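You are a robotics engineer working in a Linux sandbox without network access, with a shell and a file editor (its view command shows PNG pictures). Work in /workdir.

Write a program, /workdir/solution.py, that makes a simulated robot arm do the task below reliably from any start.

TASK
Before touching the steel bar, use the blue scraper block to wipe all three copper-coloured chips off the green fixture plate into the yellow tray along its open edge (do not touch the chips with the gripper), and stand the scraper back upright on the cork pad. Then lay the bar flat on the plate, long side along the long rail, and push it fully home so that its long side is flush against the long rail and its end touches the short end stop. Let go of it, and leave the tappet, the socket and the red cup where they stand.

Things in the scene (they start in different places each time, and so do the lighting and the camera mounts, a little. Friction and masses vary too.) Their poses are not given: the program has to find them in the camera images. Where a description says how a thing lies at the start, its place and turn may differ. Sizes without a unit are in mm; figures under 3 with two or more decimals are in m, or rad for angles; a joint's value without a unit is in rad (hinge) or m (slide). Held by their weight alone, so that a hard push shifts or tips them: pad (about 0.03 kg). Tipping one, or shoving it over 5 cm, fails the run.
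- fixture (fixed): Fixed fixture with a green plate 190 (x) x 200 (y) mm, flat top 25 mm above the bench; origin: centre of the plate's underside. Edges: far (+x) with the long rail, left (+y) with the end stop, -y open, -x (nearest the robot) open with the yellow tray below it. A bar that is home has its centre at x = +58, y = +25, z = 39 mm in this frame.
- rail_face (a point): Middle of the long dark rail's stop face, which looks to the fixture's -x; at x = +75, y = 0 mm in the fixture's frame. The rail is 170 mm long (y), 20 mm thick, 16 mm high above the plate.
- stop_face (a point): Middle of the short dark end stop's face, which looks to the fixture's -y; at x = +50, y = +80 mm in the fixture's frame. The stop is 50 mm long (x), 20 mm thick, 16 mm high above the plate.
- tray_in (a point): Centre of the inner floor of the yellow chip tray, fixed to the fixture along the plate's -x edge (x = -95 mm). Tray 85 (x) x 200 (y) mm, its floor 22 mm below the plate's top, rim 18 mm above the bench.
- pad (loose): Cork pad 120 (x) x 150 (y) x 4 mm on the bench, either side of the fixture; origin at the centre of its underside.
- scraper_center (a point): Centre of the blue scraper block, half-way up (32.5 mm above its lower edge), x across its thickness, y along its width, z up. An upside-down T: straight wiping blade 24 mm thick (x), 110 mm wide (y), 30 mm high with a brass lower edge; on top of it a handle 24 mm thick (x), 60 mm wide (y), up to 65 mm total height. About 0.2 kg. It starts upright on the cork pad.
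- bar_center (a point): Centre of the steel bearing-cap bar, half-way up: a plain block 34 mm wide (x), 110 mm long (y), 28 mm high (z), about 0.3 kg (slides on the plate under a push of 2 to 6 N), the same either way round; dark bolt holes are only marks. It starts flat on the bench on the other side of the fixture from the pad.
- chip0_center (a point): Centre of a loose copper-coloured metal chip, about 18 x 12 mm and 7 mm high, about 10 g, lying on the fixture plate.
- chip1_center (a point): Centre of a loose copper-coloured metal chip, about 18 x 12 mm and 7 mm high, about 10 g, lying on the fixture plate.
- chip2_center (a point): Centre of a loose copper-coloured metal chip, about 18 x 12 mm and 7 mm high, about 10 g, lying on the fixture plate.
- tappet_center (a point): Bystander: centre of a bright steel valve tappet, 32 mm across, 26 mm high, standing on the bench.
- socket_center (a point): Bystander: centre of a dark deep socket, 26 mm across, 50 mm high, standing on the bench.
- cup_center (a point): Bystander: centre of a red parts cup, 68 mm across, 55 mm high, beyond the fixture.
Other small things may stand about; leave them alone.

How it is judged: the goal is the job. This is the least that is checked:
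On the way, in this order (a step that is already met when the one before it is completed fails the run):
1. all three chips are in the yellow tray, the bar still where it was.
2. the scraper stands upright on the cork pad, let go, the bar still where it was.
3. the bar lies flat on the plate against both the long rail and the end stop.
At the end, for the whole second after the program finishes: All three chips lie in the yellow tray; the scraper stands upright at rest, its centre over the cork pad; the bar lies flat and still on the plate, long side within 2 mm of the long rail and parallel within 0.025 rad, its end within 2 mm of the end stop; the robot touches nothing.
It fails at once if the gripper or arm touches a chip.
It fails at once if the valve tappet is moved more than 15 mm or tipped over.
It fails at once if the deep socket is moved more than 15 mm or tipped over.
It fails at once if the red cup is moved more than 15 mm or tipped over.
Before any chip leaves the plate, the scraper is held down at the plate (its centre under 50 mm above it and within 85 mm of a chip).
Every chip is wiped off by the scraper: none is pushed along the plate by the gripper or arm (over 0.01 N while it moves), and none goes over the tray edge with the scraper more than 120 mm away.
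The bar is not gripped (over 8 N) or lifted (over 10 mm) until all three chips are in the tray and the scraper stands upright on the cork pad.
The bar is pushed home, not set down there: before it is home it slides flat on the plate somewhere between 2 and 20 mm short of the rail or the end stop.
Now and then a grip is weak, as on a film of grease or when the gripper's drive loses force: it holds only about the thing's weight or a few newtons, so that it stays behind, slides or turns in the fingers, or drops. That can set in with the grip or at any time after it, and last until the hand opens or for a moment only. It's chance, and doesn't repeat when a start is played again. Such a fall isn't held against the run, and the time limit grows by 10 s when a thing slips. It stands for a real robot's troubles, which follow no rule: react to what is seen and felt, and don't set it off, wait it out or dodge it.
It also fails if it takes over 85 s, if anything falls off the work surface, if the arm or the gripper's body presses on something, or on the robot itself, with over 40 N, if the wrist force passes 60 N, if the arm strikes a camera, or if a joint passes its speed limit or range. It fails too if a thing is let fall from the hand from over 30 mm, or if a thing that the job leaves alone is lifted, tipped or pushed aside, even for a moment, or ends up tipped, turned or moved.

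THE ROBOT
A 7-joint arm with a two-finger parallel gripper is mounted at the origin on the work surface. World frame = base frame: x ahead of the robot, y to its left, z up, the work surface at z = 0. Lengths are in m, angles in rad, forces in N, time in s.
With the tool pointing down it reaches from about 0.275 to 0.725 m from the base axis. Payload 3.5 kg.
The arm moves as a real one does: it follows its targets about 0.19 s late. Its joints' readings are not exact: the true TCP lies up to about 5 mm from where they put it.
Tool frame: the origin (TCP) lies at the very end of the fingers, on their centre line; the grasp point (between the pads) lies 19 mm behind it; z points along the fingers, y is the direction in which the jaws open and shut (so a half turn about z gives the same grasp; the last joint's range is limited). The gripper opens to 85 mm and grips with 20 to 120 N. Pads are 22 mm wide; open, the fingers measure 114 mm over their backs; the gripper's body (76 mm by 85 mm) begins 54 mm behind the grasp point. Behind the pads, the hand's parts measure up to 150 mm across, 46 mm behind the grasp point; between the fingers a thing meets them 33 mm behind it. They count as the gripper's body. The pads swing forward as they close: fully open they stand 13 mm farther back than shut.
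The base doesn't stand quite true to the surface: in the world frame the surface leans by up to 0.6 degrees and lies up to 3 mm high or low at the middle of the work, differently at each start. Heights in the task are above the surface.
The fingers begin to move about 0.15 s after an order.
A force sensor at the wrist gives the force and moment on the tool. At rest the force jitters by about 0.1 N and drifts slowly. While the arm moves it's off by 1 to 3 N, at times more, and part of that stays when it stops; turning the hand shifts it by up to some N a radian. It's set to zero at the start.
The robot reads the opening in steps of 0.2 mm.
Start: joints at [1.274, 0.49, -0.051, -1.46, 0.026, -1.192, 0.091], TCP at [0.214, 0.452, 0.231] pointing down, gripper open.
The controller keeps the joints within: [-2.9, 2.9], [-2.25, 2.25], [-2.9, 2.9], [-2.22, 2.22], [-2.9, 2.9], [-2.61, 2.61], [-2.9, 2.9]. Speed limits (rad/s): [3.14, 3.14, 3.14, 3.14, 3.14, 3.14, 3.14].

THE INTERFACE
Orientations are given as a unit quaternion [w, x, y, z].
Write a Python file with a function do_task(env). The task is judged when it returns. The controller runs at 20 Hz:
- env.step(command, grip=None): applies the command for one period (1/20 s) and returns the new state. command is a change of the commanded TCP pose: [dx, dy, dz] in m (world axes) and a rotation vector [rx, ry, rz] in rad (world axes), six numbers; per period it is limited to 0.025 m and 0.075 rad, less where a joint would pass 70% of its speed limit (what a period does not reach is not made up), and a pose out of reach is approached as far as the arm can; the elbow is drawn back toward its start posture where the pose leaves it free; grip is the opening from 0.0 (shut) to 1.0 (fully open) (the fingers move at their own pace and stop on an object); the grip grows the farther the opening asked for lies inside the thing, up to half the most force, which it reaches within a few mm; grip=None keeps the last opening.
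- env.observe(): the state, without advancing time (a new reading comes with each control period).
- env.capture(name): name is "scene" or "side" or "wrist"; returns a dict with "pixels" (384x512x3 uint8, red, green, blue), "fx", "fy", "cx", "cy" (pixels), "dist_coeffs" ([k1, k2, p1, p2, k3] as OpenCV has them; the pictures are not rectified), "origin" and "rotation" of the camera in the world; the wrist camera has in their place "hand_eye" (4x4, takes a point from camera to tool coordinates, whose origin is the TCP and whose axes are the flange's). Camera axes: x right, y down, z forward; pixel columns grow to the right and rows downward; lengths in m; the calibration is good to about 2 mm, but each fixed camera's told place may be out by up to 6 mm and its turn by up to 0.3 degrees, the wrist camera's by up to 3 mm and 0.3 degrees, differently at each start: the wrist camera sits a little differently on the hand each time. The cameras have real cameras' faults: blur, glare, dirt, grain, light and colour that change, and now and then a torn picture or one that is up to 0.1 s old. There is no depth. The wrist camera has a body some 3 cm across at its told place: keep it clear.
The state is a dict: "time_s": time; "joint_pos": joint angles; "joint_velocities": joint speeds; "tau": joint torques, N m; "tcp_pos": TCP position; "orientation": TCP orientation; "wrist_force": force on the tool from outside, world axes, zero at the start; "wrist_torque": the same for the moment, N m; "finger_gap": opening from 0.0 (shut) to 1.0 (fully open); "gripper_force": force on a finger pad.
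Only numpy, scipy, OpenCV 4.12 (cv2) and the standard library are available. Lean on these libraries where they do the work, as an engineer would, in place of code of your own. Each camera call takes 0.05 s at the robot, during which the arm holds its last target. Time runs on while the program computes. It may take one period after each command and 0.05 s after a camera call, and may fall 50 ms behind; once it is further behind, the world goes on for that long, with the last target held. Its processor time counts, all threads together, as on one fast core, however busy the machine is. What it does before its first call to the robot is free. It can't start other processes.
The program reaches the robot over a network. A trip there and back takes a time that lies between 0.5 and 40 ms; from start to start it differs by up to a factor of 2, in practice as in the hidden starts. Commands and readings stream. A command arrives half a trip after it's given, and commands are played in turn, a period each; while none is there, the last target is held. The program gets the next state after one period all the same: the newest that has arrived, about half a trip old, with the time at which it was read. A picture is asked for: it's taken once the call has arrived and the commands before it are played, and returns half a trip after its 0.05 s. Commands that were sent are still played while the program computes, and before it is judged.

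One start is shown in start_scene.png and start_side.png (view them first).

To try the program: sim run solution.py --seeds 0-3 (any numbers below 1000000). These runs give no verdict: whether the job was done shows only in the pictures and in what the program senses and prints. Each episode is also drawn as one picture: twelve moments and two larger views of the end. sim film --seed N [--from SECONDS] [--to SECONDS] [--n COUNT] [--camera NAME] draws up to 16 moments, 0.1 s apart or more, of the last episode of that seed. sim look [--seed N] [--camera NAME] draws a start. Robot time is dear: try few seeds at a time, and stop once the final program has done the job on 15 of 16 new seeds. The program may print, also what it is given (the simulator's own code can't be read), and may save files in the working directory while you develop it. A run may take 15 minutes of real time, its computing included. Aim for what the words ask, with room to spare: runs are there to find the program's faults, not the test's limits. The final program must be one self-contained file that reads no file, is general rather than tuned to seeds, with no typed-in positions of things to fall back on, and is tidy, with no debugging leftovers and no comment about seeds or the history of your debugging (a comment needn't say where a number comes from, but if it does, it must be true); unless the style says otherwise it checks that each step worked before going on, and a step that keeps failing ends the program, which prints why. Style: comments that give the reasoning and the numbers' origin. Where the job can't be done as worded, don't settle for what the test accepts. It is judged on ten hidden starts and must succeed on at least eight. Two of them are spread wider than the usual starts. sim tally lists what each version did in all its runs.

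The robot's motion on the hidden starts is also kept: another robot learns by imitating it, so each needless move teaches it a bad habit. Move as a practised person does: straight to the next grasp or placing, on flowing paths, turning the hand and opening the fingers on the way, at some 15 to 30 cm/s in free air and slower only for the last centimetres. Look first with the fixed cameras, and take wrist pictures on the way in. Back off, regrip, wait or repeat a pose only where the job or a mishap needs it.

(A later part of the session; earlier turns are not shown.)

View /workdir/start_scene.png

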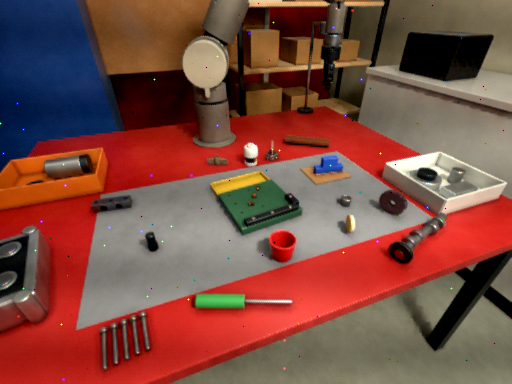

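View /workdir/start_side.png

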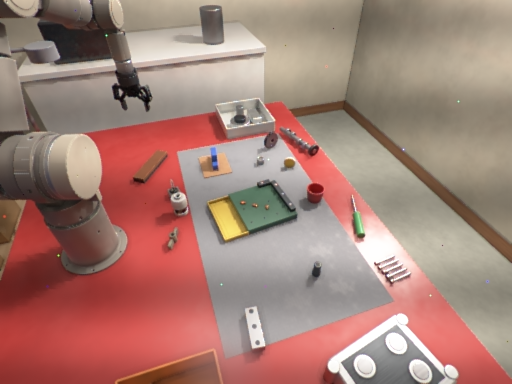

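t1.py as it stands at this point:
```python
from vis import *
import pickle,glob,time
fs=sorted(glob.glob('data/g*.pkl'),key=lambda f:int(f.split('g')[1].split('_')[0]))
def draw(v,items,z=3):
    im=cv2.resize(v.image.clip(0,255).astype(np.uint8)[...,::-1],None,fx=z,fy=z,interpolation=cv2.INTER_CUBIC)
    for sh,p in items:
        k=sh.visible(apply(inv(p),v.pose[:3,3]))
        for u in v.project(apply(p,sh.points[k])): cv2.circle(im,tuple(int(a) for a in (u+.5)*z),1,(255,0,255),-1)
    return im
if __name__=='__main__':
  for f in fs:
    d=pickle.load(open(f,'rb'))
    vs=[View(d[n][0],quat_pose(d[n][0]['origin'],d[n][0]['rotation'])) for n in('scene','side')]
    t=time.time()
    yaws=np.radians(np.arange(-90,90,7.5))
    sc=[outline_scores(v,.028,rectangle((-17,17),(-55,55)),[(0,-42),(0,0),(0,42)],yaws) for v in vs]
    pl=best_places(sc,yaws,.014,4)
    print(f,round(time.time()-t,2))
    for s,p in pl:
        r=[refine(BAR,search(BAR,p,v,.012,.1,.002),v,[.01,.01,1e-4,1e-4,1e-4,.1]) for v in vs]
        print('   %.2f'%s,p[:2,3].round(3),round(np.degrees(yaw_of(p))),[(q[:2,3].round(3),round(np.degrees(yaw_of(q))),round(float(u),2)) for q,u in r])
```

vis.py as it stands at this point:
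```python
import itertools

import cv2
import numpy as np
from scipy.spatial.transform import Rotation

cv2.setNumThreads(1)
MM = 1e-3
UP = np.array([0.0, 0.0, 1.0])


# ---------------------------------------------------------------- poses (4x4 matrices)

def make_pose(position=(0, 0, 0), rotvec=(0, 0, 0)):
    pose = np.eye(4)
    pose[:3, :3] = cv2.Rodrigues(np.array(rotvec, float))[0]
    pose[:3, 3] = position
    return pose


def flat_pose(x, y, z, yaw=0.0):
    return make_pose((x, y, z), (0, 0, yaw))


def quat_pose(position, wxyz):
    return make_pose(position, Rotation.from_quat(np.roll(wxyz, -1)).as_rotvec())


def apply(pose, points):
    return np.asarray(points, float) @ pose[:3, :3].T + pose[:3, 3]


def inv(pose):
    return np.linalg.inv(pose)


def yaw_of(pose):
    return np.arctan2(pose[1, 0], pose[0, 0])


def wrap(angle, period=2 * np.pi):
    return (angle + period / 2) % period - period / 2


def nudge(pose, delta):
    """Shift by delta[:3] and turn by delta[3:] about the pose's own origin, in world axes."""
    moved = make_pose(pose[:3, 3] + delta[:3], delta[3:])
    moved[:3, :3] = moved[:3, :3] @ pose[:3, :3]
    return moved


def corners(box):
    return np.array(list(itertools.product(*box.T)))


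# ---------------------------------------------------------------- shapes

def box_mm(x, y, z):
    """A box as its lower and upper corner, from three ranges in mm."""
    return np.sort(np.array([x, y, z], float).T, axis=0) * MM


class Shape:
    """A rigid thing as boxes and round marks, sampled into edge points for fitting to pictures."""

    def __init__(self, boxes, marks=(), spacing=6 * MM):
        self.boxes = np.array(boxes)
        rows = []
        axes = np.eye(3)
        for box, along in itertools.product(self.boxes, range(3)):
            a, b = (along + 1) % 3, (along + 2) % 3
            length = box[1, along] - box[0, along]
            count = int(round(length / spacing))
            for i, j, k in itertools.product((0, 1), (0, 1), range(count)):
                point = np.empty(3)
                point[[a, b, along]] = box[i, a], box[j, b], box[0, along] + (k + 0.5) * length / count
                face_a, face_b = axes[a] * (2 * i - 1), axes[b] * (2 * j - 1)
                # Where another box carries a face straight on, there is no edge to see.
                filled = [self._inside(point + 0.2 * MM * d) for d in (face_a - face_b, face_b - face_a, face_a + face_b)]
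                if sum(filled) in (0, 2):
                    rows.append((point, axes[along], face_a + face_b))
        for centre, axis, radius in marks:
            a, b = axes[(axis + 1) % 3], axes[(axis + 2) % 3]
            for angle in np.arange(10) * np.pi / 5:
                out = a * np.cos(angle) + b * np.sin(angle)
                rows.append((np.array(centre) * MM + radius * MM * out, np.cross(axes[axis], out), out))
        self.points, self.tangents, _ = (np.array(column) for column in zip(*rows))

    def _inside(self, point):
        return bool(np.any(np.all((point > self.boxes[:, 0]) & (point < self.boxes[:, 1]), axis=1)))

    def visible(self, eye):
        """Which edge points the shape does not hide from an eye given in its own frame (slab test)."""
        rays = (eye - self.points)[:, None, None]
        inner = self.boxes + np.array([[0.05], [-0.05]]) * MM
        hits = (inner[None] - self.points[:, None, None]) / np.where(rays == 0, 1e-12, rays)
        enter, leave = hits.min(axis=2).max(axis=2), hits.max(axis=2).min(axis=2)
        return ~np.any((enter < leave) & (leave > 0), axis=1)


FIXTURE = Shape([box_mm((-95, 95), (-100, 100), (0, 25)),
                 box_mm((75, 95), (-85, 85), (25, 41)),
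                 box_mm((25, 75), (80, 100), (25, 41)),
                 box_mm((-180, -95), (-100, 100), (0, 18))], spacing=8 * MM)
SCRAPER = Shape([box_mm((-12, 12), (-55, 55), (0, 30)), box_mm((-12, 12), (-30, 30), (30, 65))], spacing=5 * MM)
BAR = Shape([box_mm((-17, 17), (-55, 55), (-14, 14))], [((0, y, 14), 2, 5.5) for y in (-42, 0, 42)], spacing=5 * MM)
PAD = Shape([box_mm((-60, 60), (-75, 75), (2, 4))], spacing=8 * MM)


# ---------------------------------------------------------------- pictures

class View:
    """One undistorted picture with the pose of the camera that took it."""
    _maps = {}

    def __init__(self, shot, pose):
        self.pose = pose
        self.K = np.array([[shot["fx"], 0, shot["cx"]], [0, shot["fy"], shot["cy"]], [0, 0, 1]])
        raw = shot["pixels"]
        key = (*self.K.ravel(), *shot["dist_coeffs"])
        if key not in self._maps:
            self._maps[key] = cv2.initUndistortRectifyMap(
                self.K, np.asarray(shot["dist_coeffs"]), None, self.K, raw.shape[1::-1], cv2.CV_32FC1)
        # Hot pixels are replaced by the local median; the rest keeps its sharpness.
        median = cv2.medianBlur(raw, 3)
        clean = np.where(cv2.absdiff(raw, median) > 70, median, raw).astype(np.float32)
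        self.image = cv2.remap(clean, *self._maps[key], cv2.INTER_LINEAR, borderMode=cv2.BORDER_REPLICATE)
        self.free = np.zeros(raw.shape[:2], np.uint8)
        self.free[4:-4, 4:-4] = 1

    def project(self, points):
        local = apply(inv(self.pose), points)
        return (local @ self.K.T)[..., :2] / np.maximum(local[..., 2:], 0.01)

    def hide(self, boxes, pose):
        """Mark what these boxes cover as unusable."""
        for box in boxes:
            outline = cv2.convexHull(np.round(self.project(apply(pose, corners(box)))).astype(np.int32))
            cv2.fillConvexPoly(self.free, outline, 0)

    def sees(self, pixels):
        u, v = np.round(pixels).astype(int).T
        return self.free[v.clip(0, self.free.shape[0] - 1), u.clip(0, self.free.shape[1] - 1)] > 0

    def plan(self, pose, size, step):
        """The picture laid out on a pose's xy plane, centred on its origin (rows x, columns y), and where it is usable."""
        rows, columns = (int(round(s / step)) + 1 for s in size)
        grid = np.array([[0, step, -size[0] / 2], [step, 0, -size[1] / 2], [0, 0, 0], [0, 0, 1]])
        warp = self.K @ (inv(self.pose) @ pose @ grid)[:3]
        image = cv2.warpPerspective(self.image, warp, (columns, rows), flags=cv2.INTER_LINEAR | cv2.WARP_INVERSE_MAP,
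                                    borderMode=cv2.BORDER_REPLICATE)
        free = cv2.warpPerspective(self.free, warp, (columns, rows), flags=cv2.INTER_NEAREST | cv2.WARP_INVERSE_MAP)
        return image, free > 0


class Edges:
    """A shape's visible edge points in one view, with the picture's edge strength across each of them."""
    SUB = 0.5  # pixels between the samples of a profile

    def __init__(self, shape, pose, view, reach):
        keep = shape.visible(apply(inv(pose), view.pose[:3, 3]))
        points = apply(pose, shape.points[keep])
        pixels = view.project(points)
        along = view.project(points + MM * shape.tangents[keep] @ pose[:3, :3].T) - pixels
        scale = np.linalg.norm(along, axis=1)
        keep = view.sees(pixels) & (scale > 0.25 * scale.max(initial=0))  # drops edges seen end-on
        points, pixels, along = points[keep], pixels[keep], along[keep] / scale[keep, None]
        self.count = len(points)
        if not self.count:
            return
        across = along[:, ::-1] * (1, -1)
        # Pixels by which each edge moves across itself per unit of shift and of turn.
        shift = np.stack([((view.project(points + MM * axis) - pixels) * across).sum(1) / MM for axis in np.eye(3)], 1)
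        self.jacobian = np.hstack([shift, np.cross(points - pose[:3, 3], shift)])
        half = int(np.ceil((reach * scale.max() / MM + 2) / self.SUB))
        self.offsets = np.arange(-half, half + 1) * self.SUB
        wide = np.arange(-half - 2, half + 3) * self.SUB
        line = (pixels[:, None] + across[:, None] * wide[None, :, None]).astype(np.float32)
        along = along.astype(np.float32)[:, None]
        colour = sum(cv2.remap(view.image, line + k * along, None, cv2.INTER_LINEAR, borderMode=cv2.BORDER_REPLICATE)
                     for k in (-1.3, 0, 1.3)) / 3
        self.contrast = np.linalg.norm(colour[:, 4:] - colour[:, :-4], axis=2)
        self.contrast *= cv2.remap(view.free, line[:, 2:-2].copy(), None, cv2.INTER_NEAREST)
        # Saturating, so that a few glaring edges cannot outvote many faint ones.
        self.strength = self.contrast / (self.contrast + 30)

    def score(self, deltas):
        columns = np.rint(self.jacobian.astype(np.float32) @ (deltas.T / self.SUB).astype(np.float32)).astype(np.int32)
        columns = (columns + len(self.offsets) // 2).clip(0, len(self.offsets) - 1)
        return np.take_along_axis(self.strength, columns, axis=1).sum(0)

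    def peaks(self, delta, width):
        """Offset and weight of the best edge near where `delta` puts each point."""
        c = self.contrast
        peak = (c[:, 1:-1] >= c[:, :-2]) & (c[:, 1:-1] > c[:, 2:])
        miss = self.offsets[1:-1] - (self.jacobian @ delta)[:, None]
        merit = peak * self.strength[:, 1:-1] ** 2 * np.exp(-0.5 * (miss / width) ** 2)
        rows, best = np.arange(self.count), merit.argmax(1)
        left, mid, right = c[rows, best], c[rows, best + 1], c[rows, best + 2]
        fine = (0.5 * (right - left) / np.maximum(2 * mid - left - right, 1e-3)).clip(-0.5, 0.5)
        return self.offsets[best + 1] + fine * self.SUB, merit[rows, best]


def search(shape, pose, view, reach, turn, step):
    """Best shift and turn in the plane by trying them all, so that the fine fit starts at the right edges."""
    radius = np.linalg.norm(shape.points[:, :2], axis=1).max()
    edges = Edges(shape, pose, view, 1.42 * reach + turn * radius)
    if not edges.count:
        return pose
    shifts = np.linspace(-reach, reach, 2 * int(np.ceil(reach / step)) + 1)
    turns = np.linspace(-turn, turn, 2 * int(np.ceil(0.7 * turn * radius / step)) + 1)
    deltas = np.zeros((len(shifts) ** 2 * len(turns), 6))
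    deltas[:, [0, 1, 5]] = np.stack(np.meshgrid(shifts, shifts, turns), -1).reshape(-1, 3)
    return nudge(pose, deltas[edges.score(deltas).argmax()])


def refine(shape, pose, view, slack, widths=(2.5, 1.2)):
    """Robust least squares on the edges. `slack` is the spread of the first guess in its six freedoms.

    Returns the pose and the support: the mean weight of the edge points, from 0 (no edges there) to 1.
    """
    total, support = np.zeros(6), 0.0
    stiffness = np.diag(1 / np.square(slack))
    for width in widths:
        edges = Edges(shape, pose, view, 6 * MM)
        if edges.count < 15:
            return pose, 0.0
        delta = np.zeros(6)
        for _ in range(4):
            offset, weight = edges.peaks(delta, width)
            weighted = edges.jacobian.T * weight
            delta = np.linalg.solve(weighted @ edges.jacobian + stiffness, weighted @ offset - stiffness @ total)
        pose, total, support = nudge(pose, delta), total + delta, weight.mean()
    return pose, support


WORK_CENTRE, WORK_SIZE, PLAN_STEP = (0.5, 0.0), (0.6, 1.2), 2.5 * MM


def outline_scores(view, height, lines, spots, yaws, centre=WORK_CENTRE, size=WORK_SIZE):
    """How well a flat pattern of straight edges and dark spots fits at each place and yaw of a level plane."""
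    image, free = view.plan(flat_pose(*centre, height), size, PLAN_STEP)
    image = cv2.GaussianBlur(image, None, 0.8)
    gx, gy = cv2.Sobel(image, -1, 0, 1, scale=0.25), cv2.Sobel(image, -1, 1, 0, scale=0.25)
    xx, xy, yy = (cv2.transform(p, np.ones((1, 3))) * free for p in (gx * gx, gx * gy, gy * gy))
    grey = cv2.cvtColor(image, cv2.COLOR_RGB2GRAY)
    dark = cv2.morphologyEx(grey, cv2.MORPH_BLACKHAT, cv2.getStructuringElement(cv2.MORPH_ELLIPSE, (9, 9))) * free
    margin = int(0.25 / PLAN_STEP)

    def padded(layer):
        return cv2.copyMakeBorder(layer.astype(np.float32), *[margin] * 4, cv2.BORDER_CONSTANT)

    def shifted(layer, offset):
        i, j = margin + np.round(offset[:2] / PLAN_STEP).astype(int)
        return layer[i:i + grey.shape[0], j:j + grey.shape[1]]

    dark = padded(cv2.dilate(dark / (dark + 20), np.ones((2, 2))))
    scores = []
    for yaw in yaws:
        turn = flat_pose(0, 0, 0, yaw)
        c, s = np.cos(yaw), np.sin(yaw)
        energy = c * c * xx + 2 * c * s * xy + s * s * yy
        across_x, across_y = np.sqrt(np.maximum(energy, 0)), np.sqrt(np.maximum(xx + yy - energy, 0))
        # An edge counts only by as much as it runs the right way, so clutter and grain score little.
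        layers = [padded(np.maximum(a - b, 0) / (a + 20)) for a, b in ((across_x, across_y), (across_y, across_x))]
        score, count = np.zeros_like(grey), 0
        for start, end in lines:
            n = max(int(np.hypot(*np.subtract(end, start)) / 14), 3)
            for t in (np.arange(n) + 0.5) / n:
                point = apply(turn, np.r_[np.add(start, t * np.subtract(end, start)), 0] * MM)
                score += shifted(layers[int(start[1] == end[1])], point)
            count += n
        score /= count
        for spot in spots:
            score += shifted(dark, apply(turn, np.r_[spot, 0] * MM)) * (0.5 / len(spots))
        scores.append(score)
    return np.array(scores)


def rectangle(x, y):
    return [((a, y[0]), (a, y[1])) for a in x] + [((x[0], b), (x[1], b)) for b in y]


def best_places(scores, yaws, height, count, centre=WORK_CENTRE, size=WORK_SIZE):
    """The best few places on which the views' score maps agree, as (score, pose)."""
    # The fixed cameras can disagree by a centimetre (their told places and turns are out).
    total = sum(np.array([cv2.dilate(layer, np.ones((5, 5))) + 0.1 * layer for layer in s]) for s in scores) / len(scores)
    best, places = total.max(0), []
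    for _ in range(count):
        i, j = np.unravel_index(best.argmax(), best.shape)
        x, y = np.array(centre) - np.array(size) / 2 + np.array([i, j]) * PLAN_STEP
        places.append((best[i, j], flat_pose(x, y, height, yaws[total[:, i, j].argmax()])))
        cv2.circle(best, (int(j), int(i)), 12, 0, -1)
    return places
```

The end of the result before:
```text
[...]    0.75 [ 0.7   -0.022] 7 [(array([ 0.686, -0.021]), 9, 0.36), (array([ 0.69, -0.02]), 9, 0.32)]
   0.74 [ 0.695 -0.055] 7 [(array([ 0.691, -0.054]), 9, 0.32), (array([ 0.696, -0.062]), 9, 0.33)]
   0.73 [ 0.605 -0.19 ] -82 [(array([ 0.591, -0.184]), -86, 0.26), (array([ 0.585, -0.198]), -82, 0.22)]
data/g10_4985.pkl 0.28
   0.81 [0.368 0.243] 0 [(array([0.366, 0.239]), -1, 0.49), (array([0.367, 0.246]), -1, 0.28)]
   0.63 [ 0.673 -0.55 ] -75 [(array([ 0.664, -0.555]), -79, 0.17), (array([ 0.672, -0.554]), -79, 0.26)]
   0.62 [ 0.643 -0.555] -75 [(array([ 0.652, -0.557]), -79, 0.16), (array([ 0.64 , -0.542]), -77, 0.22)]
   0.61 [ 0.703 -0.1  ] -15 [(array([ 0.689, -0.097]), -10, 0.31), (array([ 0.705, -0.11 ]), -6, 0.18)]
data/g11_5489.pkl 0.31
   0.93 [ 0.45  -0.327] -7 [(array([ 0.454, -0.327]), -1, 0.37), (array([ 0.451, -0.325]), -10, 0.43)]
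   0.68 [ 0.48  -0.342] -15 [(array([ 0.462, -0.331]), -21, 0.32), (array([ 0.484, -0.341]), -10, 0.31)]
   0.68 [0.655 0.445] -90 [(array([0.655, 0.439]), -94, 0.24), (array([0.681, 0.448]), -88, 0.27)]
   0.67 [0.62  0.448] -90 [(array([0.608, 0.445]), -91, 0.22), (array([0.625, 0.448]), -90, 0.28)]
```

```bash
cd /workdir; cat > t2.py <<'E'
from t1 import *
T=[(.575,.33),(.358,.378),(.498,.375),(.385,.38),(.44,.30),(.54,-.39),(.562,-.3),(.485,.293),(.378,-.288),(.363,-.26),(.368,.243),(.45,-.327)]
out=[]
for f,t in zip(fs,T):
    d=pickle.load(open(f,'rb'))
    vs=[View(d[n][0],quat_pose(d[n][0]['origin'],d[n][0]['rotation'])) for n in('scene','side')]
    out.append(np.hstack([v.plan(flat_pose(*t,.028),(.2,.2),.001)[0] for v in vs]))
cv2.imwrite('pics/a.png',np.vstack([np.hstack(out[i:i+3]) for i in range(0,12,3)])[...,::-1])
out=[]
B0=Shape([box_mm((-17, 17), (-55, 55), (-14, 14))])
for k in(1,3,10):
    d=pickle.load(open(fs[k],'rb'));s=d['s']
    v=View(d['wrist'][0],quat_pose(s['tcp_pos'],s['orientation'])@d['wrist'][0]['hand_eye'])
    p=search(B0,flat_pose(*T[k],.014),v,.02,.3,.002);p,u=refine(B0,p,v,[.01,.01,.005,.005,.005,.1]);print(p[:3,3],yaw_of(p),u)
    a=v.plan(p@flat_pose(0,0,.014),(.06,.13),.0002)[0]
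    b=v.plan(p@make_pose((-.017,0,0),(0,np.pi/2,0)),(.06,.13),.0002)[0]
    for im in(a,b):
        for j in range(25,650,50): im[:,j]=(0,255,0)
        for j in range(0,301,50): im[j]=(0,255,0)
    out.append(np.hstack([a,b]))
cv2.imwrite('pics/b.png',np.vstack(out)[...,::-1])
log,pics=pickle.load(open('data/survey.pkl','rb'))
a,s,s2=pics[3]
v=View(a,quat_pose(s['tcp_pos'],s['orientation'])@a['hand_eye'])
p=search(FIXTURE,flat_pose(.61,.085,0,-.22),v,.02,.1,.003);p,u=refine(FIXTURE,p,v,[.01,.01,.005,.005,.005,.1]);print(p[:3,3],yaw_of(p),u)
cv2.imwrite('pics/c.png',draw(v,[(FIXTURE,p)]))
E
python3 t2.py
```

View /workdir/pics/a.png

View /workdir/pics/b.png

View /workdir/pics/c.png

```text
[0.35467129 0.36880156 0.0121291 ] -0.1658203709908486 0.40098732638401274
[0.38534905 0.39744923 0.00653272] 0.07951502407662532 0.38771636839746326
[0.36726527 0.22640966 0.01166288] 0.0033013026012792676 0.44654714499526316
[ 0.60852693  0.07946192 -0.00115247] -0.23453820506250594 0.42027193521354395
[ WARN:0@0.648] global loadsave.cpp:1063 imwrite_ Unsupported depth image for selected encoder is fallbacked to CV_8U.
```

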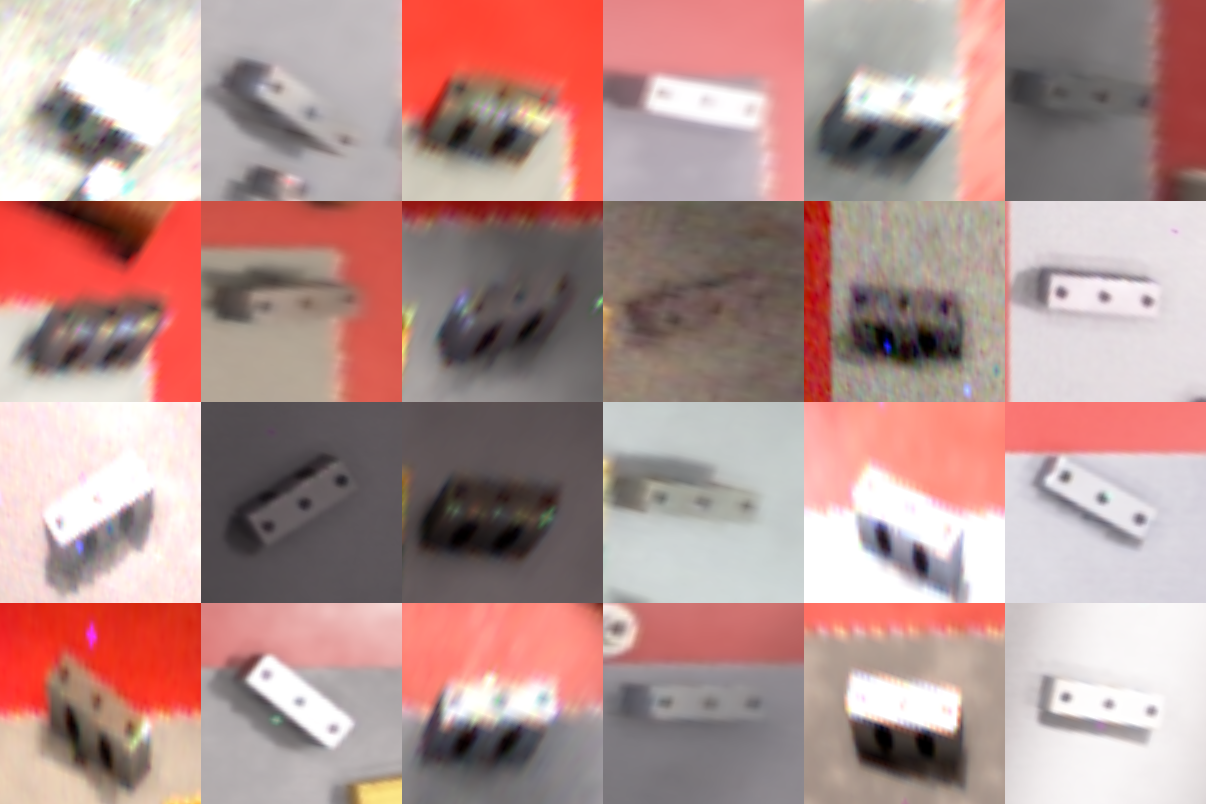

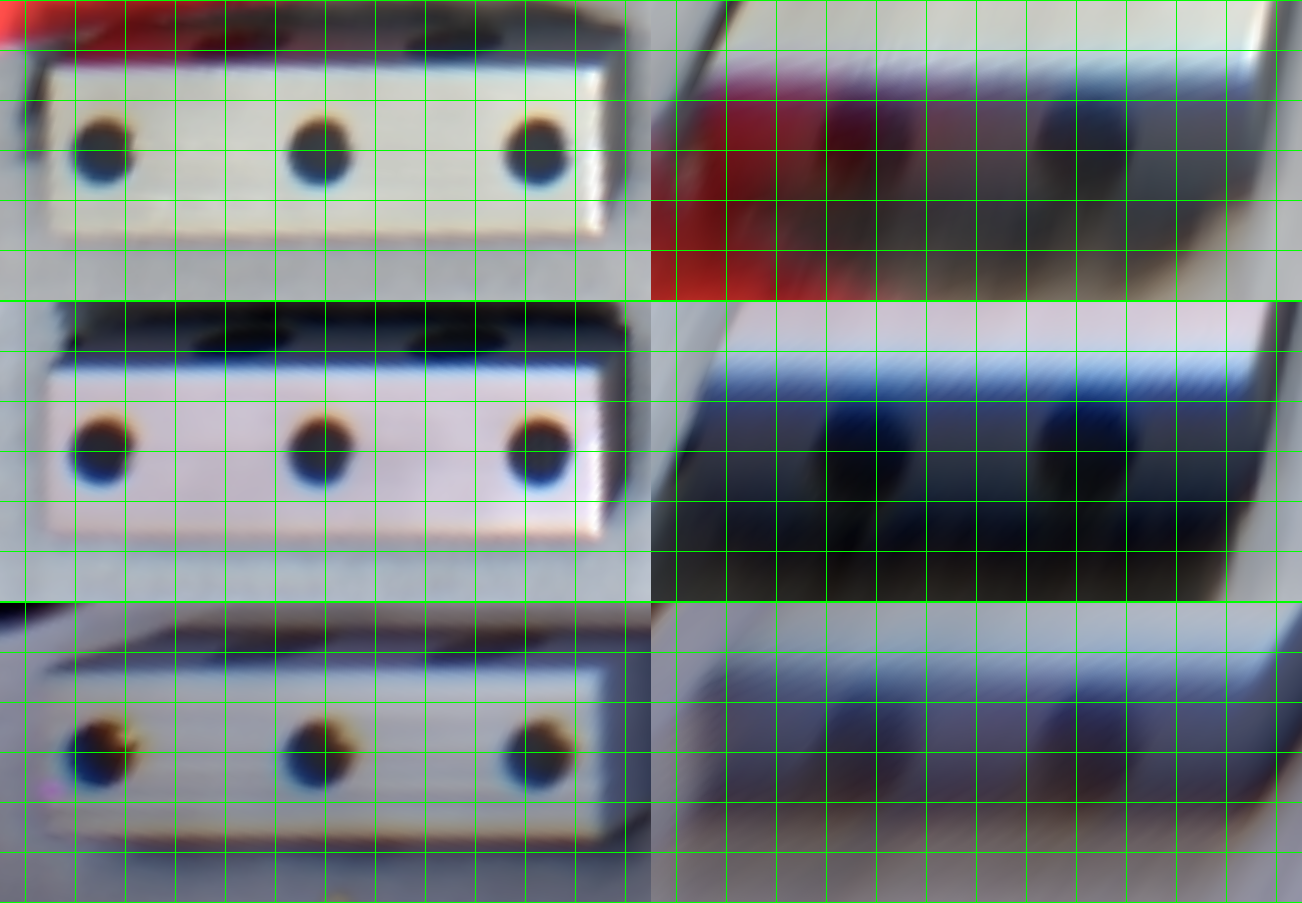

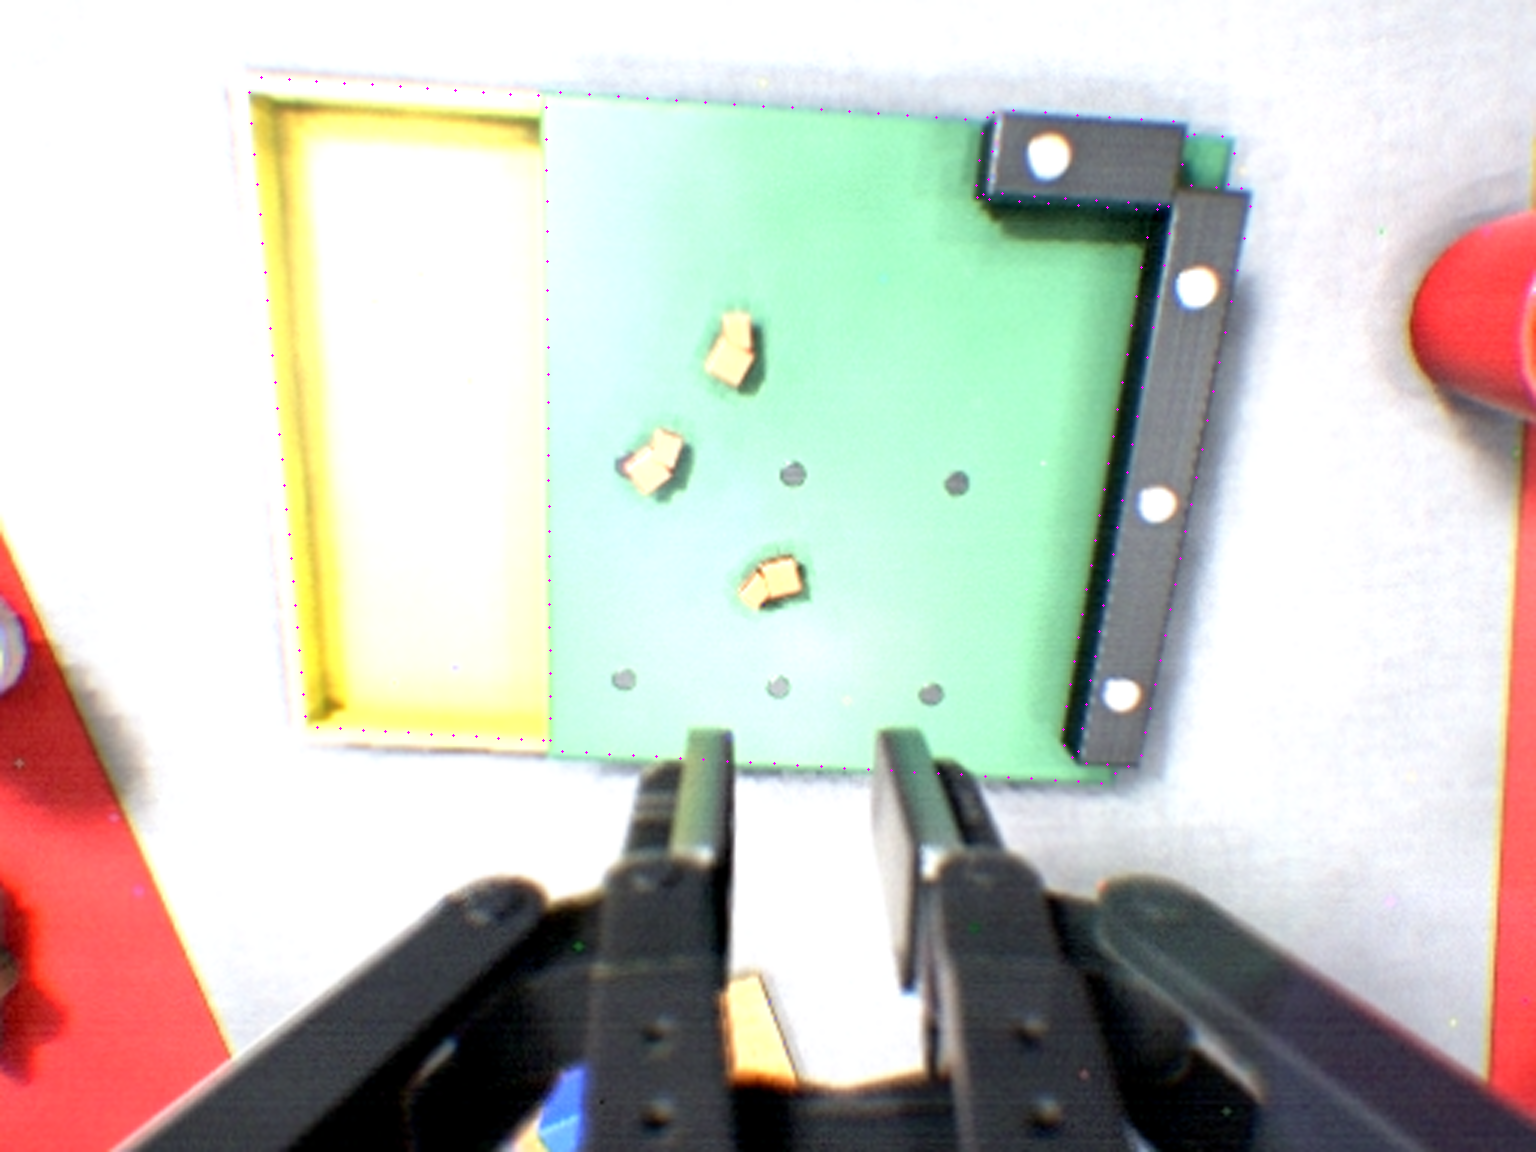

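```bash
cd /workdir; python3 - <<'E'
s=open('vis.py').read()
a=s.index('WORK_CENTRE, WORK_SIZE'); s=s[:a]
s=s.replace('''                 box_mm((-180, -95), (-100, 100), (0, 18))], spacing=8 * MM)''','''                 box_mm((-184, -180), (-104, 104), (0, 18)),
                 box_mm((-180, -95), (100, 104), (0, 18)),
                 box_mm((-180, -95), (-104, -100), (0, 18))], spacing=8 * MM)''')
s=s.replace('''[((0, y, 14), 2, 5.5) for y in (-42, 0, 42)], spacing=5 * MM)''','''
            [((0, y, 14), 2, 6.5) for y in (-43, 0, 43)] + [((x, y, 0), 0, 10) for x in (-17, 17) for y in (-22, 22)],
            spacing=5 * MM)''')
s+='''
class Plan:
    """A patch of the bench, in which patterns are searched for at every place and yaw."""
    STEP = 2.5 * MM
    MARGIN = 100  # cells; more than the largest pattern's radius

    def __init__(self, centre, size, yaws):
        self.centre, self.size, self.yaws = np.array(centre), np.array(size), yaws
        self.shape = tuple(int(round(s / self.STEP)) + 1 for s in size)
        self.cells = self.centre - self.size / 2 + self.STEP * np.stack(np.indices(self.shape), -1)

    def picture(self, view, height):
        return view.plan(flat_pose(*self.centre, height), self.size, self.STEP)

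    def gather(self, layer, points, yaw):
        """The layer's values at each of a pattern's points (mm), for every place of the pattern."""
        layer = cv2.copyMakeBorder(layer.astype(np.float32), *[self.MARGIN] * 4, cv2.BORDER_CONSTANT)
        offsets = np.asarray(points) * MM @ flat_pose(0, 0, 0, yaw)[:2, :2].T
        return [layer[i:i + self.shape[0], j:j + self.shape[1]]
                for i, j in self.MARGIN + np.round(offsets / self.STEP).astype(int)]

    def outline(self, view, height, xs, ys):
        """Score, 0 to 1, for a level grid of edges at these x and y (mm)."""
        image, free = self.picture(view, height)
        image = cv2.GaussianBlur(image, None, 0.8)
        gx, gy = cv2.Sobel(image, -1, 0, 1, scale=0.25), cv2.Sobel(image, -1, 1, 0, scale=0.25)
        xx, xy, yy = (cv2.transform(p, np.ones((1, 3))) * free for p in (gx * gx, gx * gy, gy * gy))

        def spread(ends):
            return np.linspace(ends[0], ends[-1], max(int((ends[-1] - ends[0]) / 14), 3) + 2)[1:-1]

        sides = list(itertools.product(xs, spread(ys))), list(itertools.product(spread(xs), ys))
        scores = []
        for yaw in self.yaws:
            c, s = float(np.cos(yaw)), float(np.sin(yaw))
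            energy = c * c * xx + 2 * c * s * xy + s * s * yy
            across = np.sqrt(np.abs(energy)), np.sqrt(np.abs(xx + yy - energy))
            # An edge counts only by as much as it runs the right way, so clutter and grain score little.
            values = [value for a, b, points in zip(across, across[::-1], sides)
                      for value in self.gather(np.maximum(a - b, 0) / (a + 20), points, yaw)]
            scores.append(sum(values) / len(values))
        return np.array(scores)

    def spots(self, view, height, radius, patterns):
        """Score, 0 to 1, for finding a dark round spot at every point of one of the patterns."""
        image, free = self.picture(view, height)
        sigma = 0.7 * radius * MM / self.STEP
        shade = cv2.GaussianBlur(np.log(cv2.cvtColor(image, cv2.COLOR_RGB2GRAY) + 25), None, sigma)
        xx, xy, yy = (cv2.Sobel(shade, -1, i, 2 - i, scale=sigma ** 2 / 4) for i in range(3))
        # The smaller curvature is positive only in a spot, not along a line or an edge.
        spot = np.maximum((xx + yy) / 2 - np.hypot((xx - yy) / 2, xy), 0) * free
        spot = cv2.dilate(spot / (spot + 0.02), np.ones((3, 3), np.uint8))
        return np.array([np.max([np.min(self.gather(spot, points, yaw), axis=0) for points in patterns], axis=0)
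                         for yaw in self.yaws])

    def region(self, view, height, measure, xs, ys):
        """Mean of a colour measure over a level rectangle (mm)."""
        image, free = self.picture(view, height)
        layer = cv2.blur(measure(image) * free, (7, 7))
        points = list(itertools.product(*(np.linspace(a, b, 9)[1::2] for a, b in (xs, ys))))
        return np.array([sum(self.gather(layer, points, yaw)) / len(points) for yaw in self.yaws])

    def best(self, scores, height, count=1, allowed=True):
        """The best few places on which the views' scores agree, as (score, pose)."""
        # The fixed cameras can disagree by a centimetre, as their told places and turns are out.
        total = sum(np.array([cv2.dilate(layer, np.ones((4, 4), np.uint8)) for layer in s]) * 0.8 + 0.2 * s for s in scores)
        best, places = total.max(0) * allowed / len(scores), []
        for _ in range(count):
            i, j = np.unravel_index(best.argmax(), self.shape)
            places.append((best[i, j], flat_pose(*self.cells[i, j], height, self.yaws[total[:, i, j].argmax()])))
            cv2.circle(best, (int(j), int(i)), 16, 0, -1)
        return places


def tint(image, high, low):
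    """How far (0 to 1) the `high` channels all exceed the `low` ones, whatever the exposure."""
    high, low = image[..., high].min(-1), image[..., low].max(-1)
    return (4 * (high - low) / (high + low + 40)).clip(0, 1)


def green(image):
    return tint(image, [1], [0, 2])


def blue(image):
    return tint(image, [2], [0])


def yellow(image):
    return tint(image, [0, 1], [2])
'''
open('vis.py','w').write(s)
E
cat > t3.py <<'E'
from t1 import *
T=[(.575,.33),(.358,.378),(.498,.375),(.385,.38),(.44,.30),(.54,-.39),(.562,-.3),(.485,.293),(.378,-.288),(.363,-.26),(.368,.243),(.45,-.327)]
out=[]
for f,tt in zip(fs,T):
    d=pickle.load(open(f,'rb'))
    vs=[View(dict(d[n][0],pixels=np.median([k['pixels'] for k in d[n]],0).astype(np.uint8)),quat_pose(d[n][0]['origin'],d[n][0]['rotation'])) for n in('scene','side')]
    t=time.process_time()
    P=Plan((.53,0),(.7,.9),np.radians(np.arange(-48,49,4)))
    (sf,F),=P.best([P.outline(v,.023,(-182,-95,95),(-100,100))+.5*P.region(v,.025,green,(-95,75),(-100,100))+.3*P.region(v,.01,yellow,(-180,-95),(-100,100)) for v in vs],0)
    rf=[refine(FIXTURE,search(FIXTURE,F,v,.012,.06,.002),v,[.01,.01,1e-4,1e-4,1e-4,.1]) for v in vs]
    t1=time.process_time()
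    P=Plan((.5,0),(.6,1.2),np.radians(np.arange(-90,90,7.5)))
    sc=[P.outline(v,.028,(-17,17),(-55,55))+.5*P.spots(v,.028,6.5,[[(0,-43),(0,0),(0,43)]])+.4*P.spots(v,.014,10,[[(x,-22),(x,22)] for x in(-17,17)]) for v in vs]
    loc=apply(inv(F),np.dstack([P.cells,0*P.cells[...,0]]))
    pl=P.best(sc,.014,3,np.abs(loc[...,1])>.13)
    print(f,round(t1-t,2),round(time.process_time()-t1,2),'%.2f'%sf,[(q[:2,3].round(3),round(np.degrees(yaw_of(q)),1),round(float(u),2)) for q,u in rf])
    for s,p in pl:
        r=[refine(BAR,search(BAR,p,v,.008,.1,.002),v,[.01,.01,1e-4,1e-4,1e-4,.1]) for v in vs]
        print('  ','*' if np.linalg.norm(p[:2,3]-tt)<.025 else ' ','%.2f'%s,p[:2,3].round(3),round(np.degrees(yaw_of(p))),[(q[:2,3].round(3),round(np.degrees(yaw_of(q))),round(float(u),2)) for q,u in r])
E
python3 t3.py
```

```text
data/g0_873.pkl 0.88 0.77 0.85 [(array([0.599, 0.086]), np.float64(-13.8), 0.47), (array([0.609, 0.081]), np.float64(-14.1), 0.47)]
   * 0.77 [0.582 0.34 ] -38 [(array([0.598, 0.326]), -44, 0.38), (array([0.585, 0.338]), -35, 0.35)]
     0.69 [0.262 0.395] -30 [(array([0.26 , 0.406]), -35, 0.35), (array([0.254, 0.406]), -26, 0.26)]
     0.66 [0.588 0.295] -38 [(array([0.585, 0.304]), -42, 0.28), (array([0.588, 0.288]), -34, 0.27)]
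data/g1_1492.pkl 0.85 0.68 0.88 [(array([ 0.569, -0.085]), np.float64(-11.4), 0.47), (array([ 0.572, -0.083]), np.float64(-11.6), 0.5)]
   * 0.95 [0.358 0.38 ] -7 [(array([0.356, 0.377]), -11, 0.53), (array([0.359, 0.377]), -10, 0.45)]
     0.71 [ 0.498 -0.367] 0 [(array([ 0.499, -0.373]), -9, 0.26), (array([ 0.497, -0.374]), -8, 0.29)]
     0.61 [0.732 0.338] -7 [(array([0.739, 0.346]), -8, 0.18), (array([0.741, 0.333]), -15, 0.26)]
data/g2_1490.pkl 0.83 0.62 0.84 [(array([ 0.641, -0.046]), np.float64(12.9), 0.46), (array([ 0.634, -0.051]), np.float64(12.6), 0.33)]
   * 0.82 [0.495 0.375] -7 [(array([0.5  , 0.375]), -5, 0.45), (array([0.493, 0.371]), -6, 0.19)]
     0.61 [0.535 0.37 ] 0 [(array([0.52 , 0.381]), 0, 0.25), (array([0.529, 0.376]), -5, 0.12)]
     0.61 [0.24 0.32] -45 [(array([0.237, 0.325]), -52, 0.31), (array([0.23 , 0.324]), -36, 0.21)]
data/g3_1493.pkl 0.65 0.67 0.91 [(array([ 0.552, -0.108]), np.float64(1.8), 0.47), (array([ 0.548, -0.114]), np.float64(2.3), 0.43)]
   * 0.79 [0.39  0.388] 7 [(array([0.396, 0.39 ]), 8, 0.51), (array([0.391, 0.383]), 0, 0.34)]
     0.72 [0.39  0.345] -7 [(array([0.395, 0.356]), -1, 0.37), (array([0.389, 0.338]), -3, 0.24)]
     0.65 [0.64  0.445] 82 [(array([0.646, 0.451]), 84, 0.26), (array([0.626, 0.437]), 90, 0.21)]
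data/g4_1491.pkl 0.62 0.65 0.87 [(array([0.597, 0.081]), np.float64(-12.2), 0.48), (array([0.603, 0.079]), np.float64(-12.2), 0.45)]
   * 0.77 [0.442 0.315] 15 [(array([0.438, 0.314]), 13, 0.3), (array([0.445, 0.312]), 15, 0.21)]
     0.65 [ 0.535 -0.23 ] -7 [(array([ 0.527, -0.225]), -11, 0.27), (array([ 0.536, -0.223]), -6, 0.25)]
     0.65 [0.483 0.285] 15 [(array([0.477, 0.288]), 15, 0.25), (array([0.49 , 0.286]), 16, 0.1)]
data/g5_3222.pkl 0.54 0.64 0.87 [(array([ 0.595, -0.038]), np.float64(-6.3), 0.47), (array([ 0.59 , -0.036]), np.float64(-5.9), 0.46)]
   * 1.15 [ 0.54  -0.392] -7 [(array([ 0.544, -0.39 ]), -4, 0.43), (array([ 0.534, -0.391]), -5, 0.5)]
     0.77 [0.265 0.395] -30 [(array([0.242, 0.414]), -33, 0.4), (array([0.256, 0.399]), -35, 0.25)]
     0.69 [0.64  0.452] -90 [(array([0.657, 0.454]), -93, 0.29), (array([0.629, 0.459]), -91, 0.31)]
data/g6_3383.pkl 0.73 0.65 0.68 [(array([ 0.561, -0.032]), np.float64(-3.7), 0.45), (array([ 0.567, -0.028]), np.float64(-4.0), 0.29)]
   * 0.98 [ 0.562 -0.3  ] 30 [(array([ 0.562, -0.303]), 31, 0.32), (array([ 0.562, -0.298]), 32, 0.32)]
     0.79 [0.27 0.39] -30 [(array([0.277, 0.394]), -35, 0.32), (array([0.267, 0.398]), -36, 0.13)]
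     0.63 [ 0.582 -0.335] 30 [(array([ 0.591, -0.343]), 30, 0.16), (array([ 0.585, -0.334]), 32, 0.2)]
data/g7_3411.pkl 0.62 0.62 0.95 [(array([0.608, 0.081]), np.float64(-7.9), 0.38), (array([0.61 , 0.081]), np.float64(-7.8), 0.54)]
   * 0.94 [0.485 0.293] -7 [(array([0.482, 0.292]), -6, 0.37), (array([0.486, 0.29 ]), -6, 0.37)]
     0.71 [0.483 0.253] -7 [(array([0.477, 0.252]), -7, 0.28), (array([0.48 , 0.252]), -10, 0.34)]
     0.58 [0.522 0.255] 0 [(array([0.519, 0.269]), -6, 0.23), (array([0.515, 0.249]), -8, 0.26)]
data/g8_3414.pkl 0.66 0.66 0.83 [(array([0.579, 0.055]), np.float64(9.0), 0.45), (array([0.564, 0.05 ]), np.float64(8.0), 0.44)]
   * 0.89 [ 0.378 -0.288] -30 [(array([ 0.385, -0.283]), -30, 0.43), (array([ 0.372, -0.292]), -28, 0.46)]
     0.65 [0.522 0.302] -15 [(array([0.534, 0.307]), -26, 0.28), (array([0.518, 0.298]), -16, 0.26)]
     0.62 [ 0.438 -0.272] -30 [(array([ 0.43 , -0.286]), -27, 0.31), (array([ 0.427, -0.268]), -31, 0.11)]
data/g9_4341.pkl 0.72 0.66 0.94 [(array([ 0.615, -0.074]), np.float64(8.2), 0.45), (array([ 0.611, -0.073]), np.float64(8.2), 0.46)]
   * 1.29 [ 0.36  -0.262] -38 [(array([ 0.362, -0.262]), -39, 0.48), (array([ 0.36 , -0.262]), -37, 0.47)]
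     0.70 [ 0.41 -0.26] -45 [(array([ 0.401, -0.249]), -53, 0.29), (array([ 0.41 , -0.255]), -49, 0.15)]
     0.69 [0.69  0.448] -90 [(array([0.702, 0.447]), -91, 0.31), (array([0.679, 0.448]), -91, 0.26)]
data/g10_4985.pkl 0.72 0.6 0.86 [(array([ 0.618, -0.052]), np.float64(-10.0), 0.49), (array([ 0.614, -0.048]), np.float64(-10.6), 0.39)]
   * 0.93 [0.368 0.245] 0 [(array([0.366, 0.239]), -1, 0.5), (array([0.367, 0.247]), -1, 0.28)]
     0.59 [0.653 0.468] 82 [(array([0.662, 0.459]), 83, 0.25), (array([0.633, 0.468]), 89, 0.21)]
     0.57 [0.27  0.412] -30 [(array([0.244, 0.424]), -33, 0.4), (array([0.261, 0.411]), -27, 0.16)]
data/g11_5489.pkl 0.65 0.65 0.89 [(array([ 0.639, -0.071]), np.float64(-13.9), 0.41), (array([ 0.639, -0.068]), np.float64(-13.2), 0.46)]
   * 1.07 [ 0.45  -0.327] -7 [(array([ 0.453, -0.327]), -3, 0.37), (array([ 0.451, -0.324]), -10, 0.43)]
     0.67 [0.54  0.235] -7 [(array([0.532, 0.245]), -18, 0.26), (array([0.537, 0.241]), -22, 0.29)]
     0.56 [ 0.498 -0.327] -7 [(array([ 0.485, -0.323]), 5, 0.31), (array([ 0.486, -0.326]), -10, 0.34)]
```

```bash
cd /workdir; cat > calib.py <<'E'
import sys,os,pickle; sys.path.insert(0,'/workdir')
from vis import *
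def do_task(env):
    log=[];pics=[]
    s=env.observe();print(s['tcp_pos'])
    pics.append((env.capture('wrist'),env.observe()))
    vs=[]
    for n in('scene','side'):
        c=env.capture(n);vs.append(View(c,quat_pose(c['origin'],c['rotation'])))
    P=Plan((.53,0),(.7,.9),np.radians(np.arange(-24,25,4)))
    (sf,F),=P.best([P.outline(v,.023,(-182,-95,95),(-100,100))+.5*P.region(v,.025,green,(-95,75),(-100,100)) for v in vs],0)
    for i in range(3):
        s=env.step(np.zeros(6));print(s['time_s'],s['tcp_pos'],s['orientation'])
    cmd=quat_pose(s['tcp_pos'],s['orientation'])
    def step(d,g=None):
        nonlocal cmd,s
        s=env.step(d,g);cmd=nudge(cmd,np.array(d));log.append((cmd,s))
    def go(p,yaw,g=None,hold=8,pic=True):
        T=flat_pose(*apply(F,p),yaw_of(F)+np.radians(yaw))@make_pose(rotvec=(np.pi,0,0))
        d=np.r_[T[:3,3]-cmd[:3,3],Rotation.from_matrix(T[:3,:3]@cmd[:3,:3].T).as_rotvec()]
        n=int(max(np.linalg.norm(d[:3])/.012,np.linalg.norm(d[3:])/.045,10));u=np.linspace(0,1,n+1)
        for k in np.diff(u*u*(3-2*u)): step(d*k,g)
        for i in range(hold): step(np.zeros(6))
        if pic: pics.append((env.capture('wrist'),env.observe()))
        print('err',(s['tcp_pos']-cmd[:3,3]).round(4),s['joint_pos'].round(2))
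    def touch(v):
        f0=s['wrist_force'][2];k=len(log)
        for i in range(150):
            step([0,0,-v*.05,0,0,0])
            if s['wrist_force'][2]-f0>3:break
        for i in range(8): step(np.zeros(6))
        pics.append((env.capture('wrist'),env.observe()))
        for c,t in log[-13:]: print(round(t['time_s'],2),round(c[2,3]*1e3,2),round(t['tcp_pos'][2]*1e3,2),t['wrist_force'].round(1))
    go((0,-.03,.16),89,0.4)
    go((0.03,-.07,.04),89,0.4)
    touch(.01)
    go((0.03,-.07,.04),89,0.0,pic=False)
    touch(.01)
    go((0.0,0,.16),0,0.4)
    go((0.0,.03,.16),-89,0.4)
    pickle.dump((F,log,pics),open('/workdir/data/cal_%d.pkl'%os.getpid(),'wb'))
E
sim run calib.py --seeds 1-2
```

```text
seed 1: ran (18.07 s, 0.24 s of it while the program computed)
  peaks (forces smoothed over 0.04 s; joint_speed as a share of its limit): {'wrist_N': 37.46, 'joint_speed': 0.42}
  printed:
    [0.21129308 0.44879385 0.22522214]
    0.5083 [0.21133687 0.44878329 0.22525421] [ 0.00385191  0.8445032   0.53550192 -0.00609846]
    0.5583 [0.21136611 0.44878189 0.22527863] [ 0.00384022  0.84451701  0.53548047 -0.00607783]
    0.6083 [0.21135784 0.44880615 0.22529092] [ 0.00382132  0.84450837  0.53549448 -0.00605478]
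    err [0.0018 0.0039 0.006 ] [-0.11  0.86  0.18 -0.95 -0.12 -1.34 -1.73]
    err [0.0025 0.0035 0.0077] [-0.17  1.08  0.23 -0.85 -0.2  -1.23 -1.75]
    7.56 13.5 21.54 [0.3 0.1 0.1]
    7.61 13.0 21.04 [0.2 0.4 0.1]
    7.66 12.5 20.54 [-0.2  0.1  0.5]
    7.71 12.0 20.04 [0.5 0.4 0.3]
    7.76 11.5 19.61 [-0.2  0.7  6.7]
    7.81 11.5 19.63 [-1.4  1.5  5.1]
    7.86 11.5 19.57 [-3.   2.1 10.4]
    7.91 11.5 19.52 [-4.   3.1 15.4]
    7.96 11.5 19.51 [-4.7  3.2 15.6]
    8.01 11.5 19.52 [-5.1  3.5 16. ]
    8.06 11.5 19.5 [-5.4  3.8 17. ]
    8.11 11.5 19.51 [-5.2  3.7 17.1]
    8.16 11.5 19.5 [-5.2  4.1 17.1]
    err [0.0019 0.0032 0.005 ] [-0.17  1.08  0.24 -0.86 -0.21 -1.23 -1.74]
    11.73 14.0 22.04 [ 0.4  0.2 -0.1]
    11.78 13.5 21.55 [ 0.4  0.2 -0.2]
    11.83 13.0 21.04 [0.2 0.2 0.3]
    11.88 12.5 20.55 [0.2 0.4 0.2]
    11.93 12.0 20.2 [-1.1  1.5  7.9]
    11.98 12.0 20.18 [-2.1  1.6  8.6]
    12.03 12.0 20.16 [-3.4  2.4 10.8]
    12.08 12.0 20.14 [-4.8  3.2 14.3]
    12.13 12.0 20.12 [-6.   3.6 16.7]
    12.18 12.0 20.12 [-6.2  4.  17.4]
    12.23 12.0 20.11 [-6.5  4.1 17.6]
    12.28 12.0 20.12 [-6.4  4.1 17.7]
    12.33 12.0 20.12 [-6.6  4.1 18.1]
    err [0.0024 0.0039 0.0052] [ 0.03  0.89 -0.03 -0.94  0.03 -1.3  -0.21]
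    err [0.002  0.0034 0.0059] [ 0.13  0.91 -0.13 -0.92  0.1  -1.31  1.36]
seed 2: ran (16.93 s, 0.23 s of it while the program computed)
  peaks (forces smoothed over 0.04 s; joint_speed as a share of its limit): {'wrist_N': 45.52, 'joint_speed': 0.42}
  printed:
    [0.21267293 0.45257173 0.23100247]
    0.5 [0.2126971  0.45260318 0.23105374] [-6.70276785e-04  8.44526452e-01  5.35513095e-01 -5.90140328e-04]
    0.55 [0.21270317 0.45260674 0.23105068] [-6.64335649e-04  8.44529447e-01  5.35508379e-01 -5.90365457e-04]
    0.6 [0.21271974 0.45259191 0.23105985] [-6.66991623e-04  8.44543682e-01  5.35485929e-01 -5.86826914e-04]
    err [0.0007 0.0002 0.0004] [-0.1   0.72 -0.01 -1.28  0.01 -1.14 -1.45]
    err [ 0.0014 -0.0001  0.002 ] [-0.19  0.92  0.03 -1.26 -0.03 -0.95 -1.5 ]
    6.97 18.5 20.78 [ 0.1 -0.1  0. ]
    7.02 18.0 20.28 [ 0.2 -0.1  0.3]
    7.07 17.5 19.77 [ 0.1 -0.2  0.1]
    7.12 17.0 19.27 [ 0.2 -0.1  0.1]
    7.17 16.5 19.09 [-1.7  1.3  4.9]
    7.22 16.5 19.02 [-3.   2.4 12.6]
    7.27 16.5 18.99 [-4.   3.3 15.7]
    7.32 16.5 18.96 [-5.4  3.9 19.3]
    7.37 16.5 18.95 [-5.7  4.5 22.2]
    7.42 16.5 18.93 [-5.7  4.7 22.7]
    7.47 16.5 18.94 [-6.2  4.9 23.7]
    7.52 16.5 18.92 [-6.4  5.  24.3]
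    7.57 16.5 18.93 [-6.6  5.2 25.2]
    err [ 0.0006 -0.0003 -0.0006] [-0.2   0.92  0.06 -1.28 -0.06 -0.95 -1.48]
    10.59 19.5 21.77 [ 0.  -0.2  0.2]
    10.64 19.0 21.28 [0.1 0.  0. ]
    10.69 18.5 20.77 [0.5 0.1 0.4]
    10.74 18.0 20.28 [ 0.   0.2 -0.1]
    10.79 17.5 19.78 [-0.   0.3  3.4]
    10.84 17.5 19.75 [-1.5  1.6  8.8]
    10.89 17.5 19.74 [-3.7  2.7 13.4]
    10.94 17.5 19.71 [-5.2  3.8 17.8]
    10.99 17.5 19.71 [-5.3  4.2 19.7]
    11.04 17.5 19.71 [-6.   4.8 20.3]
    11.09 17.5 19.7 [-6.4  4.8 20.7]
    11.14 17.5 19.7 [-6.4  4.7 20.9]
    11.19 17.5 19.7 [-6.5  4.8 21.2]
    err [ 0.0014 -0.0001 -0.0003] [ 0.05  0.8  -0.19 -1.19  0.15 -1.17  0.06]
    err [ 0.0009 -0.0005  0.0002] [ 0.13  0.84 -0.27 -1.14  0.22 -1.19  1.62]
seed 1 drawn, picture: /workdir/pics/film_15_1.png
seed 2 drawn, picture: /workdir/pics/film_15_2.png
2 run
```

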